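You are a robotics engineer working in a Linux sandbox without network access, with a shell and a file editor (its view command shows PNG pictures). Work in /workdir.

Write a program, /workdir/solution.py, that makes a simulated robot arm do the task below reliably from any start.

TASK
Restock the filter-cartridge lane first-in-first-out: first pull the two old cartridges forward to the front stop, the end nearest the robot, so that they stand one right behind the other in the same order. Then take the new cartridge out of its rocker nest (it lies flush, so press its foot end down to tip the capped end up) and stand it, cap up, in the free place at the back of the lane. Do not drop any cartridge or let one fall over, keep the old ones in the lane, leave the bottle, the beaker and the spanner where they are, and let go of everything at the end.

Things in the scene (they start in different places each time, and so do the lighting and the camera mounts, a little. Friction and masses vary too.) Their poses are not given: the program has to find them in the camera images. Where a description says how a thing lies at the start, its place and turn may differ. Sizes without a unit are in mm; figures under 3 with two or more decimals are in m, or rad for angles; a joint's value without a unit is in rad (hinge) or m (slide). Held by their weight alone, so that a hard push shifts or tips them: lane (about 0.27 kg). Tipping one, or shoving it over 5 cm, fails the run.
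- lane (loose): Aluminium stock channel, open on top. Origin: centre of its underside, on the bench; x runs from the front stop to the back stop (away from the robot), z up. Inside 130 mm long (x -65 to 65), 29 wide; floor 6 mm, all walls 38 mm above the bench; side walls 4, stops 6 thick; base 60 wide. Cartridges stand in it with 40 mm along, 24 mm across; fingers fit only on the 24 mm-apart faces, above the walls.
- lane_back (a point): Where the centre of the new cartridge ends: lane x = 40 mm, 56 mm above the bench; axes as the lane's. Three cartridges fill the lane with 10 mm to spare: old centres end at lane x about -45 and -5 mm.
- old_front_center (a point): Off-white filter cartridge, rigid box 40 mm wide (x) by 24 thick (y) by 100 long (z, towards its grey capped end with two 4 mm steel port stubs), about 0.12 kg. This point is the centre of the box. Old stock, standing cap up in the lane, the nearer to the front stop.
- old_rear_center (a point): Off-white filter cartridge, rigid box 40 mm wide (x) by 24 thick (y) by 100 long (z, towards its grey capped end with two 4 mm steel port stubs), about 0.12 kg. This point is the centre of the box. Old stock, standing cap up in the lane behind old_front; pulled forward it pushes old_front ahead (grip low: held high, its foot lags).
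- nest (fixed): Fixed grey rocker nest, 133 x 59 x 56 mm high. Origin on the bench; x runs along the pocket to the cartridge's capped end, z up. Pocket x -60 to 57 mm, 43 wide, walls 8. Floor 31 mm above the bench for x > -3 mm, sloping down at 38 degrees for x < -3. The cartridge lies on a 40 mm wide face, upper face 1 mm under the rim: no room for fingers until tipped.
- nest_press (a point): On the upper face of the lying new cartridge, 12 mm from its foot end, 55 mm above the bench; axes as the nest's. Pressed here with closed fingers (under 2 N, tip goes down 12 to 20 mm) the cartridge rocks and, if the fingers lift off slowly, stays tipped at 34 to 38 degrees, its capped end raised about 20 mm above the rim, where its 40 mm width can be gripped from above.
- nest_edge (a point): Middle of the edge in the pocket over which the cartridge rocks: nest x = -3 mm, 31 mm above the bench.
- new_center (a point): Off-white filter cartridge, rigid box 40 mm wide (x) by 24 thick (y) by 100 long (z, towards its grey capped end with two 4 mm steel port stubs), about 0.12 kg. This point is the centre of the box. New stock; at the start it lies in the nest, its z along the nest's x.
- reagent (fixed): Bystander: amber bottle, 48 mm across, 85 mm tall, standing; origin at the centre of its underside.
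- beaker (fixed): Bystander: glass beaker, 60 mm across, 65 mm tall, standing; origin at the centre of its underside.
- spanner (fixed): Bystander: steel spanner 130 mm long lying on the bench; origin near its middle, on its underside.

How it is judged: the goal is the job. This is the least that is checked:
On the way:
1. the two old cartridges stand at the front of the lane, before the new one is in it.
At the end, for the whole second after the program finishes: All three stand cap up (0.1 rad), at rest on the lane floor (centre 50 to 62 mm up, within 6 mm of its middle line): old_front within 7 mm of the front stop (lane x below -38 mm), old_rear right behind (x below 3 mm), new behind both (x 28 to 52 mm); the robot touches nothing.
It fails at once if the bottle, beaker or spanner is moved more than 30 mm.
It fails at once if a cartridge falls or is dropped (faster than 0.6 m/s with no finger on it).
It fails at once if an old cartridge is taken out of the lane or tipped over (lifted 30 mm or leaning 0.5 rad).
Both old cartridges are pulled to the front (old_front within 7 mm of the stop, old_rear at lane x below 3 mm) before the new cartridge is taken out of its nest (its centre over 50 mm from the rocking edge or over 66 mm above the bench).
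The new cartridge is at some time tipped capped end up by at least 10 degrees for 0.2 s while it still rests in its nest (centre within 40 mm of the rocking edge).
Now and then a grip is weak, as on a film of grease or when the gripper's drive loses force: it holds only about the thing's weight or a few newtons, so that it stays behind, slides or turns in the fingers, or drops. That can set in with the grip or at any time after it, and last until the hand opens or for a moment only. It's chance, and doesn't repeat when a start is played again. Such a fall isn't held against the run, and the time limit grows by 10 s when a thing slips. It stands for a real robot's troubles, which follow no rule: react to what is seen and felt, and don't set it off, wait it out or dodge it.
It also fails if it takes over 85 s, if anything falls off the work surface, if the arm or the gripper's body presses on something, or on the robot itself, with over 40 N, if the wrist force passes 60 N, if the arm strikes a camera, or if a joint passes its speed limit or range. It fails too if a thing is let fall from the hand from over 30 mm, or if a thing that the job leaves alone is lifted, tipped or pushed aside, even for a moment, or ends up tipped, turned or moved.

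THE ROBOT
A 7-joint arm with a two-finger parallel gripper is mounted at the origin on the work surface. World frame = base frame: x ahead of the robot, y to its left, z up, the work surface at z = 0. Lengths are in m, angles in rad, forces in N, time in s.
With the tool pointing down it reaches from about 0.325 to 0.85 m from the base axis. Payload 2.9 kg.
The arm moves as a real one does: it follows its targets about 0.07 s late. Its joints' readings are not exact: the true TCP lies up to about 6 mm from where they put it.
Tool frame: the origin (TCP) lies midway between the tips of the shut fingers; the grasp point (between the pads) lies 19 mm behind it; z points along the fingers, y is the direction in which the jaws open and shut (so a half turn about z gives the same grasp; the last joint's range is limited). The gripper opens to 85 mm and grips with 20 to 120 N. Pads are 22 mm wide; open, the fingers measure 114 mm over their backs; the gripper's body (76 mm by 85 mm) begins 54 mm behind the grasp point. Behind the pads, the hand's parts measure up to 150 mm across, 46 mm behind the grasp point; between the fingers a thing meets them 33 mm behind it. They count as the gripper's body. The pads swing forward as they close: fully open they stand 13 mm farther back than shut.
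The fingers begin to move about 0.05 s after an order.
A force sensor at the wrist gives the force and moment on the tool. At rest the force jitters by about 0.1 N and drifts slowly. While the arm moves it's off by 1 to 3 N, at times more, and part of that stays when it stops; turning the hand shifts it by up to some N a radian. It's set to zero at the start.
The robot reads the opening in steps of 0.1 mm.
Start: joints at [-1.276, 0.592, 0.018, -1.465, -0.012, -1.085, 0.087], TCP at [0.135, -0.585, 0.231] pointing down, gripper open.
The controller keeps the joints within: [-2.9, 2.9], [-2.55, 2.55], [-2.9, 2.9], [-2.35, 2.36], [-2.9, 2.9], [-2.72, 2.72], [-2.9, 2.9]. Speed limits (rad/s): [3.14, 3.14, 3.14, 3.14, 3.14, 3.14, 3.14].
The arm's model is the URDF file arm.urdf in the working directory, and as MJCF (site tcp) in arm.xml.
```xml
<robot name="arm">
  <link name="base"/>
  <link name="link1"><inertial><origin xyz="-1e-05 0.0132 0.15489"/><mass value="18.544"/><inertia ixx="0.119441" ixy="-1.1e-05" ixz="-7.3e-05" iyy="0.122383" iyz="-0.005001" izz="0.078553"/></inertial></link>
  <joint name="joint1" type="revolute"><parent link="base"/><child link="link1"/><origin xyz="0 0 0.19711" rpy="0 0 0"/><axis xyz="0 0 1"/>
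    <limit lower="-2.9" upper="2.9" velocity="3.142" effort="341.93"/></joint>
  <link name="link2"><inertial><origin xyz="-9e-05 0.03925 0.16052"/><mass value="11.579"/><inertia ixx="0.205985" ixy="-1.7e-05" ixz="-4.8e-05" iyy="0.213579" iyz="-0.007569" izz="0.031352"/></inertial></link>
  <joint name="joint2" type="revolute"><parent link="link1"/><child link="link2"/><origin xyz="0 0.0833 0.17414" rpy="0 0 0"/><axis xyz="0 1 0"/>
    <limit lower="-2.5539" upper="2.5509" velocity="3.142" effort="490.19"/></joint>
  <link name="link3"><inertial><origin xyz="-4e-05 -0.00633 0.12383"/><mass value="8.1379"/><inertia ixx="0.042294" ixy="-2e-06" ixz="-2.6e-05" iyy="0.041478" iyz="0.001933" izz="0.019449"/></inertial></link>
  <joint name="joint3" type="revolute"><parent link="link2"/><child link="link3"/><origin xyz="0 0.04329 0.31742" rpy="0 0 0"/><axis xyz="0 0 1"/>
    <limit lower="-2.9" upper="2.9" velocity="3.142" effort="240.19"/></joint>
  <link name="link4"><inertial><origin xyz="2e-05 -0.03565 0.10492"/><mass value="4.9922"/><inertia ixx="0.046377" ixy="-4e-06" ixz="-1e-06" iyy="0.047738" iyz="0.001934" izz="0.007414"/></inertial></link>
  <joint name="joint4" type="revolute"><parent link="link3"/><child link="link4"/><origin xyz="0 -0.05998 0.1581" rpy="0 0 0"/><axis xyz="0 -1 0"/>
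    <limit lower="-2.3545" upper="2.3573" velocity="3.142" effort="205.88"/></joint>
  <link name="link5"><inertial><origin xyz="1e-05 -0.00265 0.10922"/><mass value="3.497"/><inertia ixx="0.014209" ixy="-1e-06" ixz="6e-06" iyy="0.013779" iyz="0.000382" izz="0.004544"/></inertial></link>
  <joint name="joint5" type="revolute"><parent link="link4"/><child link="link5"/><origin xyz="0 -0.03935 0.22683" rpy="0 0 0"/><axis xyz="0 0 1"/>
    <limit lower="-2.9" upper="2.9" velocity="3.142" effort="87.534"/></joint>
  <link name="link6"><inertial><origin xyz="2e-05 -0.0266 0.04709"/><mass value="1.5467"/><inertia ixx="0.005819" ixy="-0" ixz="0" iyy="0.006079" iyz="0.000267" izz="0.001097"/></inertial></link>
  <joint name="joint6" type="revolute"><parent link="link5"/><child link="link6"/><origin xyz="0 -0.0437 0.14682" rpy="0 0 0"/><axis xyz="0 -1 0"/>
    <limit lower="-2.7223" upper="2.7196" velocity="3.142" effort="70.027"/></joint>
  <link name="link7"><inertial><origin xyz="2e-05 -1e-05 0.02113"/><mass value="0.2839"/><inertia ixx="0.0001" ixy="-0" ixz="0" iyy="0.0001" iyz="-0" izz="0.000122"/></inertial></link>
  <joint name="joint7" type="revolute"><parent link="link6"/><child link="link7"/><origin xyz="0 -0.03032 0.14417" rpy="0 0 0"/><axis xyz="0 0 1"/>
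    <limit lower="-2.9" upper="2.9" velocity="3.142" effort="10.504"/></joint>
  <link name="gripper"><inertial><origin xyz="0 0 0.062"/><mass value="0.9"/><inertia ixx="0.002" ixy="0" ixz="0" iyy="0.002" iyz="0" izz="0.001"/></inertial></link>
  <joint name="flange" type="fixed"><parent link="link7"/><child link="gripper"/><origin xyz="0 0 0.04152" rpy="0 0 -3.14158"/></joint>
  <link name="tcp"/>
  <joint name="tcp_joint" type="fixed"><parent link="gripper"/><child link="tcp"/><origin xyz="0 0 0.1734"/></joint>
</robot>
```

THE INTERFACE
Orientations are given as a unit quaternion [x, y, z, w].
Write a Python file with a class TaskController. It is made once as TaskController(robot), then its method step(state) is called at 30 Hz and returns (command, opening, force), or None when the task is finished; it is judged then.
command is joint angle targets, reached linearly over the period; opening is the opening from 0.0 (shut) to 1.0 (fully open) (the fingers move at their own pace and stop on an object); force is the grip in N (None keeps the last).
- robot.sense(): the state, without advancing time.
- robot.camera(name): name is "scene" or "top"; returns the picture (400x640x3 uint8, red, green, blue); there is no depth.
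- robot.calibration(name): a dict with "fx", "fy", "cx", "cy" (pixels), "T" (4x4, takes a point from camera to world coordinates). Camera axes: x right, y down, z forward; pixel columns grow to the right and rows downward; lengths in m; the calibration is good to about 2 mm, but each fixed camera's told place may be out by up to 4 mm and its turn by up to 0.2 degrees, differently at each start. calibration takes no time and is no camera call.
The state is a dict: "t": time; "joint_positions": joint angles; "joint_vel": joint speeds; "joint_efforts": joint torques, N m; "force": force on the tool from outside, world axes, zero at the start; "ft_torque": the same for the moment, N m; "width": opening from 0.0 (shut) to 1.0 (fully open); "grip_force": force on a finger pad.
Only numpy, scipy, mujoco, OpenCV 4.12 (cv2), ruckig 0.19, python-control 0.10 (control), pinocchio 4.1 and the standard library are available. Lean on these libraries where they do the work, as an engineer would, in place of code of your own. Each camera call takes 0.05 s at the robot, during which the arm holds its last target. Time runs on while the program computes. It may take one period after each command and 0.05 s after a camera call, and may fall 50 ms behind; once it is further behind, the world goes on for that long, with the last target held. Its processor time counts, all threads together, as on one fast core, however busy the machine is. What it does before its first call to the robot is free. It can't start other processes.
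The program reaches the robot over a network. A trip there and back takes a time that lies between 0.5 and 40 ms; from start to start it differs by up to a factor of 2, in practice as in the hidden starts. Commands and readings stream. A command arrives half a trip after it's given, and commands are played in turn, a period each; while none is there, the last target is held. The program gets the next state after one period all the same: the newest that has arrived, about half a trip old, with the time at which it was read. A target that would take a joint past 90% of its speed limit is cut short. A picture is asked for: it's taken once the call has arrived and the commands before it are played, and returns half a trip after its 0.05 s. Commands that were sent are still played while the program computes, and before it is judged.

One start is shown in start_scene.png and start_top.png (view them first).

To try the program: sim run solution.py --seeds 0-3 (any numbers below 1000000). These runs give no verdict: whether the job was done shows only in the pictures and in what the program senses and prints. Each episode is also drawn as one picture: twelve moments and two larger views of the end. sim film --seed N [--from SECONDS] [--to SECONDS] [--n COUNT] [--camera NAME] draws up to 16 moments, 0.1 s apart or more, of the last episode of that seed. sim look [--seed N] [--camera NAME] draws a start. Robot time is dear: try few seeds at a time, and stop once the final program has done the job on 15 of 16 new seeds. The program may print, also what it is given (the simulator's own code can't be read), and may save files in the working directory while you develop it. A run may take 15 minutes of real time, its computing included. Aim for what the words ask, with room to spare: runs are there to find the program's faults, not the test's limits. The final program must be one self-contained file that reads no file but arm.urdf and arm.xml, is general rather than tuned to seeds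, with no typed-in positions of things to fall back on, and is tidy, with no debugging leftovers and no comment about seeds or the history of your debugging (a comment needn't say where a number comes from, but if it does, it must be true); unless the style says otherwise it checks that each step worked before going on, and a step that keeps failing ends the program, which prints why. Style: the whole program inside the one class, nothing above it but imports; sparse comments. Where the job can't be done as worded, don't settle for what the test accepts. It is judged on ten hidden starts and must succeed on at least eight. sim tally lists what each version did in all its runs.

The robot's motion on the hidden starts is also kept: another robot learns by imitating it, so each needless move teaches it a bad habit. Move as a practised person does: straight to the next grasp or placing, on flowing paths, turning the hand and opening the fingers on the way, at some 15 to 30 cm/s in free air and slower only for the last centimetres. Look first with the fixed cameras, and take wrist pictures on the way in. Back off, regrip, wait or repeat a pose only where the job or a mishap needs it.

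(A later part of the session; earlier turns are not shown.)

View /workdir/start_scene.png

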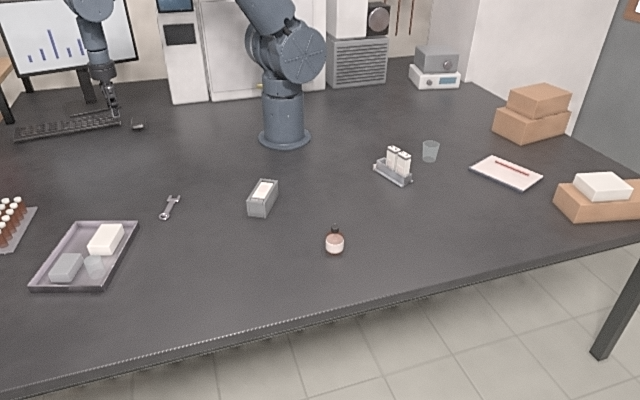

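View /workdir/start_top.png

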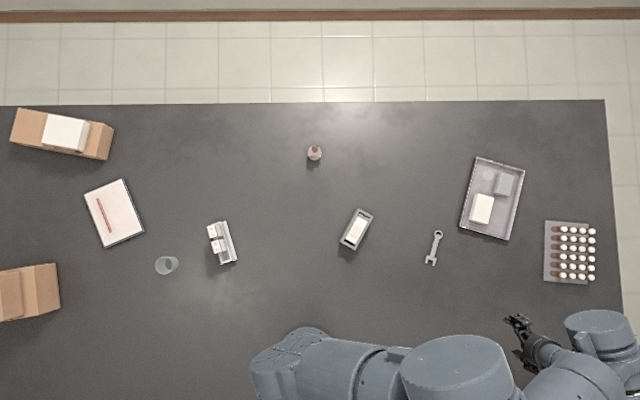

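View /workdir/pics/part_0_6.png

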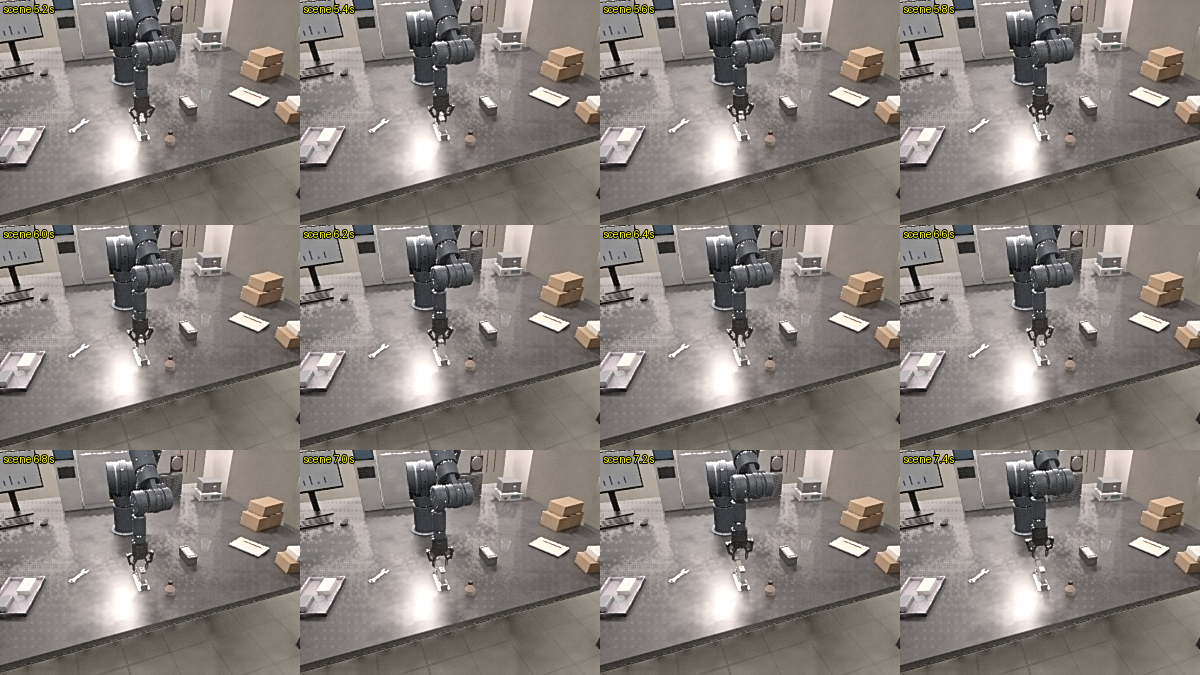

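```bash
cd /workdir && sed -n 258,348p solution.py; echo ......; sed -n 793,820p solution.py
```

```bash
cd /workdir && cat dev/meddle.py dev/modes.txt dev/wrap.py dev/pr.py dev/ed.py; ls -lt data | head -20; sim tally | tail -30
```

```text
                H, g, misfit = H + J.T @ J, g + J.T @ residual, misfit + cost / len(views)
            x[free] += 1.3 * np.linalg.solve(H, g)
        return x, misfit

    def picture(self, name):
        self.colour = self.robot.camera(name)
        self.state = self.robot.sense()
        return self.cameras[name], cv2.cvtColor(self.colour, cv2.COLOR_RGB2GRAY).astype(np.float32)

    def silhouette(self, camera, boxes, grow):
        mask = np.zeros(self.colour.shape[:2], np.uint8)
        for box in self.project(camera, boxes):
            cv2.fillConvexPoly(mask, cv2.convexHull(np.rint(box).astype(np.int32)), 1)
        return cv2.dilate(mask, None, iterations=grow) > 0

    @staticmethod
    def on_plane(camera, pixels, z):
        rays = np.c_[pixels, np.ones(len(pixels))] @ np.linalg.inv(camera["P"][:, :3]).T
        return camera["eye"] + rays * (z - camera["eye"][2]) / rays[:, 2:]

    def search(self, views, outlines, avoid=None):
        """Best (x, y, yaw) in the arm's reach for level rectangles (z, x0, x1, half width, weight of the ends)."""
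        cell, size, best = 0.003, (200, 280), (-np.inf, None)
        for yaw in np.radians(np.arange(-54, 55, 6)):
            grid = self.frame(0.58, 0, 0, yaw) @ self.frame(-size[0] * cell / 2, -size[1] * cell / 2)
            total = np.zeros(size[::-1], np.float32)
            for camera, grey in views:
                score = np.zeros_like(total)
                for z, x0, x1, half, ends in outlines:
                    warp = camera["P"] @ grid @ np.array([[cell, 0, 0], [0, cell, 0], [0, 0, z], [0, 0, 1]])
                    flat = cv2.warpPerspective(grey, warp, size, flags=cv2.INTER_LINEAR | cv2.WARP_INVERSE_MAP,
                                               borderMode=cv2.BORDER_REPLICATE)
                    gx, gy = (np.sqrt(np.abs(g)) for g in (cv2.Sobel(flat, -1, 1, 0), cv2.Sobel(flat, -1, 0, 1)))
                    sides = cv2.blur(gy - 0.7 * gx, (int((x1 - x0) / cell) - 2 | 1, 1))
                    fronts = cv2.blur(gx - 0.7 * gy, (1, int(2 * half / cell) - 2 | 1))
                    for y, x in ((-half, x0), (half, x1)):
                        score += np.roll(sides, (-round(y / cell), -round((x0 + x1) / 2 / cell)), (0, 1))
                        score += ends * np.roll(fronts, -round(x / cell), 1)
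                total += cv2.dilate(score, None) + 0.2 * score
            if avoid is not None:
                spot = np.linalg.solve(grid, [*avoid, 0, 1])[:2] / cell
                cv2.circle(total, np.rint(spot).astype(int).tolist(), round(0.08 / cell), 0, -1)
            _, peak, _, (i, j) = cv2.minMaxLoc(total)
            if peak > best[0]:
                best = peak, np.r_[(grid @ [i * cell, j * cell, 0, 1])[:2], yaw]
        return best[1]

    def edge_scorer(self, camera, grey, hidden):
        """A function that tells, for many poses at once, how well a cartridge's edges lie on the picture's."""
        slopes = np.dstack([cv2.Sobel(grey, -1, *d, scale=1 / 8) * ~hidden for d in ((1, 0), (0, 1))])
        half, signs = np.array([0.02, 0.012, 0.05]), 2 * self.CORNERS - 1
        first, axis = np.nonzero(self.CORNERS == 0)
        shares = np.linspace(0.1, 0.9, 6)

        def score(poses):
            uv = self.project(camera, (signs * half) @ poses[:, :3, :3].transpose(0, 2, 1) + poses[:, None, :3, 3])
            eye = np.einsum("nab,na->nb", poses[:, :3, :3], camera["eye"] - poses[:, :3, 3])
            seen = ((eye[:, None] * signs[first] > half) & (np.arange(3) != axis[:, None])).any(2)
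            run = uv[:, first + (1 << axis)] - uv[:, first]
            points = (uv[:, first, None] + run[:, :, None] * shares[:, None]).astype(np.float32)
            slope = cv2.remap(slopes, points.reshape(len(poses), -1, 2), None, cv2.INTER_LINEAR).reshape(points.shape)
            length = np.linalg.norm(run, axis=2) + 1e-9
            tx, ty = (run / length[..., None]).astype(np.float32).transpose(2, 0, 1)[..., None]
            across, along = slope[..., 0] * ty - slope[..., 1] * tx, slope[..., 0] * tx + slope[..., 1] * ty
            return (seen * length * (np.sqrt(np.abs(across)) - 0.8 * np.sqrt(np.abs(along))).mean(2)).sum(1)

        return score

    def stands_out(self, colour):
        """Pixels brighter or more amber than the bench around them; shadows are neither."""
        rgb = cv2.blur(colour, (2, 2))
        excess = rgb.astype(np.int16) - cv2.medianBlur(rgb, 25)
        return (excess[..., 1] > 16) | (excess[..., 0] - excess[..., 2] > 12)

    def survey(self):
        names = ("top", "scene")
        told = [self.robot.calibration(name) for name in names]
        self.cameras = {name: self.make_camera(c) for name, c in zip(names, told)}
        views, colours = [], []
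        for name in names:
            views.append(self.picture(name))
            colours.append(self.colour)
        blurs = (1.5, 1.5, 1.2, 1.0, 0.7, 0.5, 0, 0, 0)

        def nest_scene(p, i):
            pose = self.frame(*p[2 * i:2 * i + 2], 0, p[4])
            lying = self.solid(pose @ self.in_nest(0, p[5]), self.CARTRIDGE)
            return np.concatenate([self.solid(pose, self.NEST), lying]), self.NOTHING, self.NOTHING

        def lane_scene(p, i):
            return self.lane_solid(p[[2 * i, 2 * i + 1, 4]], p[5:]), self.NOTHING, self.NOTHING
......
    def reach_fallen(self):
        """Brings the open fingers astride a cartridge that lies or leans somewhere. Gives its size between
        them, and whether it must first be laid down elsewhere because it cannot be righted from here."""
        size = 0.04 if abs(self.new[2, 0]) < abs(self.new[2, 1]) else 0.024
        tilts = np.unique(np.maximum(np.radians([45, 33]) - np.arcsin(self.new[2, 2]), 0))
        options = [(cost, pose, False) for cost, pose in self.fallen_grasps(size, tilts, (0.028, 0.038, 0.018, 0.008))]
        options += [(cost + 3, pose, True) for cost, pose in self.fallen_grasps(size, [0], (0, 0.015, -0.015, 0.03, -0.03, 0.04, -0.04))]
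        for _, pose, lying in sorted(options, key=lambda option: option[0]):
            legs = self.route(self.raised(pose, self.CLEAR_HEIGHT - pose[2, 3]))
            way, hold = [leg[0] for leg in legs] + [pose], np.linalg.inv(self.new) @ pose
            if self.effort(way) < np.inf and any(self.effort(way + [place @ hold]) < np.inf for place in self.free_places(hold, lying)):
                break
        else:
            raise self.Mishap("the cartridge lies where it cannot be gripped")
        print("DBG fallen", _, lying, pose[:3, 3], pose[:3, 2])
        yield from self.move(legs + [(self.raised(pose, 0.032), 0.14, 0)], fingers={0: size + 0.022})
        self.see_hand(self.picture("scene"))
        if (yield from self.move([(self.raised(pose, 0.022), 0.04, 0.004), (pose, 0.025, 0)], touch=0)):
            if self.felt()[2, 3] > pose[2, 3] + 0.008:
                raise self.Mishap("the fingers landed on something")
            yield from self.move([(self.raised(self.commanded(), 0.004), 0.04, 0)])
        return size, lying

    def free_places(self, hold, lying):
        """Free places for the cartridge on either side of the lane, best first: standing with the
        hand leaning away from the lane, or lying with the cap pointing away from it."""
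        lane, obstacles, places = self.lane_pose(), self.obstacles(), []
        slot, extra = (lane @ [0.04, 0, 0, 1])[:2], 0.03 * lying
```

```text
exec(open("dev/wrap.py").read())
W=TaskController
TAGS=eval(open("dev/tags.txt").read());MODES=eval(open("dev/modes.txt").read())
class TaskController(W):
    t0=None
    def start(s,name):
        if s.t0 is None and MODES[TAGS[s.tag]][0]==name: s.t0=s.state["t"]
    def set_down(s,*a): s.start("stand"); return (yield from super().set_down(*a))
    def insert(s): s.start("insert"); return (yield from super().insert())
    def grip(s,*a):
        yield from super().grip(*a); s.start("pull")
    def active(s,t,tail=0):
        m=MODES[TAGS[s.tag]]; return s.t0 is not None and m[1]<t-s.t0<m[1]+m[2]+tail
    def weak(s): return super().weak() and not s.active(s.state["t"],.35)
    def meddle(s,out):
        if s.active(s.state["t"]) and out[1]==0: return out[0],MODES[TAGS[s.tag]][3]/85,out[2]
        return out
{2:("stand",1.9,.3,46),3:("insert",.9,.3,30),4:("stand",.9,.5,39.8),6:("pull",.3,3,23.98)}
import numpy as np, pickle, traceback, copy
ns={}
exec(open("solution.py").read(),ns)
Base=ns["TaskController"]
class TaskController(Base):
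    def __init__(s,robot):
        np.set_printoptions(precision=3,suppress=True,linewidth=200)
        super().__init__(robot); s.log=dict(s=[],pics=[],marks=[]); s.tag=None
    def picture(s,name):
        v=super().picture(name)
        import sys
        who=sys._getframe(1).f_code.co_name
        s.log["pics"].append((who,name,s.colour,s.state,{k:copy.deepcopy(getattr(s,k,None)) for k in("bias","lane","olds","nest","new","cameras","q")}))
        s.log["marks"].append((who,s.state["t"]))
        return v
    def meddle(s,out): return out
    def step(s,state):
        if s.tag is None:
            s.cal={n:s.robot.calibration(n) for n in("top","scene")}
            s.tag="%05d"%(s.cal["top"]["T"][0,3]*1e5); print("tag",s.tag)
        try: out=super().step(state)
        except Exception: print(traceback.format_exc()); out=None
        if out is None:
            s.log["cal"]=s.cal; s.log["cams"]=s.cameras
            pickle.dump(s.log,open("data/p_%s.pkl"%s.tag,"wb")); return None
        out=s.meddle(out)
        s.log["s"].append((state,s.q.copy(),out[1]))
        return out
import sys,pickle;sys.path.insert(0,'.')
from solution import *
np.set_printoptions(precision=2,suppress=True,linewidth=200)
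v=TaskController(None)
g=pickle.load(open(f"data/p_{sys.argv[1]}.pkl","rb"));a,b=map(float,sys.argv[3:5])
st=[p[4] for p in g["pics"] if p[3]["t"]>a];st=st[0] if st else g["pics"][-1][4]
L=v.frame(*st["lane"][:2],0,st["lane"][2]) if sys.argv[2]=="l" else st["nest"];v.bias=st["bias"]
for s,q,o in g["s"]:
    if a<s["t"]<b: print("%.2f %.1f %.1f"%(s["t"],s["width"]*85,s["grip_force"]),s["force"]@L[:3,:3],s["ft_torque"]@L[:3,:3],(np.linalg.inv(L)@v.forward(s["joint_positions"]))[:3,3]*1e3,(np.linalg.inv(L)@v.forward(q))[:3,3]*1e3)
s=open('solution.py').read()
def rep(a,b,n=1):
    global s
    assert s.count(a)>=1,a
    s=s.replace(a,b) if n==0 else s.replace(a,b,n)
def cut(a,b,new):
    global s
    i=s.index(a);j=s.index(b,i) if b else len(s)
    s=s[:i]+new+s[j:]
def save(): open('solution.py','w').write(s)
total 153044
-rw-r--r-- 1 agent agent 16836845 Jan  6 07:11 p_46401.pkl
-rw-r--r-- 1 agent agent 14769509 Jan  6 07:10 p_44998.pkl
-rw-r--r-- 1 agent agent  9055830 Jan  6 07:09 p_43672.pkl
-rw-r--r-- 1 agent agent  5737438 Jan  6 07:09 p_42769.pkl
drwxr-xr-x 2 agent agent     4096 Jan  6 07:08 drop
-rw-r--r-- 1 agent agent 12090107 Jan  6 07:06 p_42704.pkl
-rw-r--r-- 1 agent agent  9764143 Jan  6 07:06 p_44207.pkl
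-rw-r--r-- 1 agent agent  7288232 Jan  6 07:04 p_43596.pkl
-rw-r--r-- 1 agent agent  5722648 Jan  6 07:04 p_42434.pkl
-rw-r--r-- 1 agent agent  5707849 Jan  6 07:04 p_45800.pkl
drwxr-xr-x 2 agent agent     4096 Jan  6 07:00 touch
-rw-r--r-- 1 agent agent 14376706 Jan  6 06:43 cases.pkl
-rw-r--r-- 1 agent agent  4609420 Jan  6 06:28 s11.pkl
-rw-r--r-- 1 agent agent  4609420 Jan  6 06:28 s10.pkl
-rw-r--r-- 1 agent agent  4609420 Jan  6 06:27 s9.pkl
-rw-r--r-- 1 agent agent  4609420 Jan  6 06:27 s8.pkl
-rw-r--r-- 1 agent agent  4609420 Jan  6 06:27 s7.pkl
-rw-r--r-- 1 agent agent  4609420 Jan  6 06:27 s6.pkl
-rw-r--r-- 1 agent agent  4609420 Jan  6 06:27 s5.pkl
version 1, dev/grab.py: 2 runs, on seeds 0-1; peak wrist force 0 N, highest fall 0 mm
version 2, dev/grab.py: 12 runs, on seeds 0-11; peak wrist force 0 N, highest fall 0 mm
version 3, dev/proto.py: 2 runs, on seeds 0-1; peak wrist force 25 N, highest fall 1 mm
version 4, dev/wrap.py: 4 runs, on seeds 0-3; peak wrist force 25 N, highest fall 1 mm
version 5, dev/wrap.py: 11 runs, on seeds 1-8; peak wrist force 32 N, highest fall 0 mm
version 6, dev/touch.py: 4 runs, on seeds 0-3; peak wrist force 21 N, highest fall 0 mm
version 7, dev/meddle.py: 4 runs, on seeds 0-3; peak wrist force 24 N, highest fall 44 mm
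version 8, dev/meddle.py: 4 runs, on seeds 2-4,6; peak wrist force 32 N, highest fall 51 mm
The program as it stands hasn't run.
```

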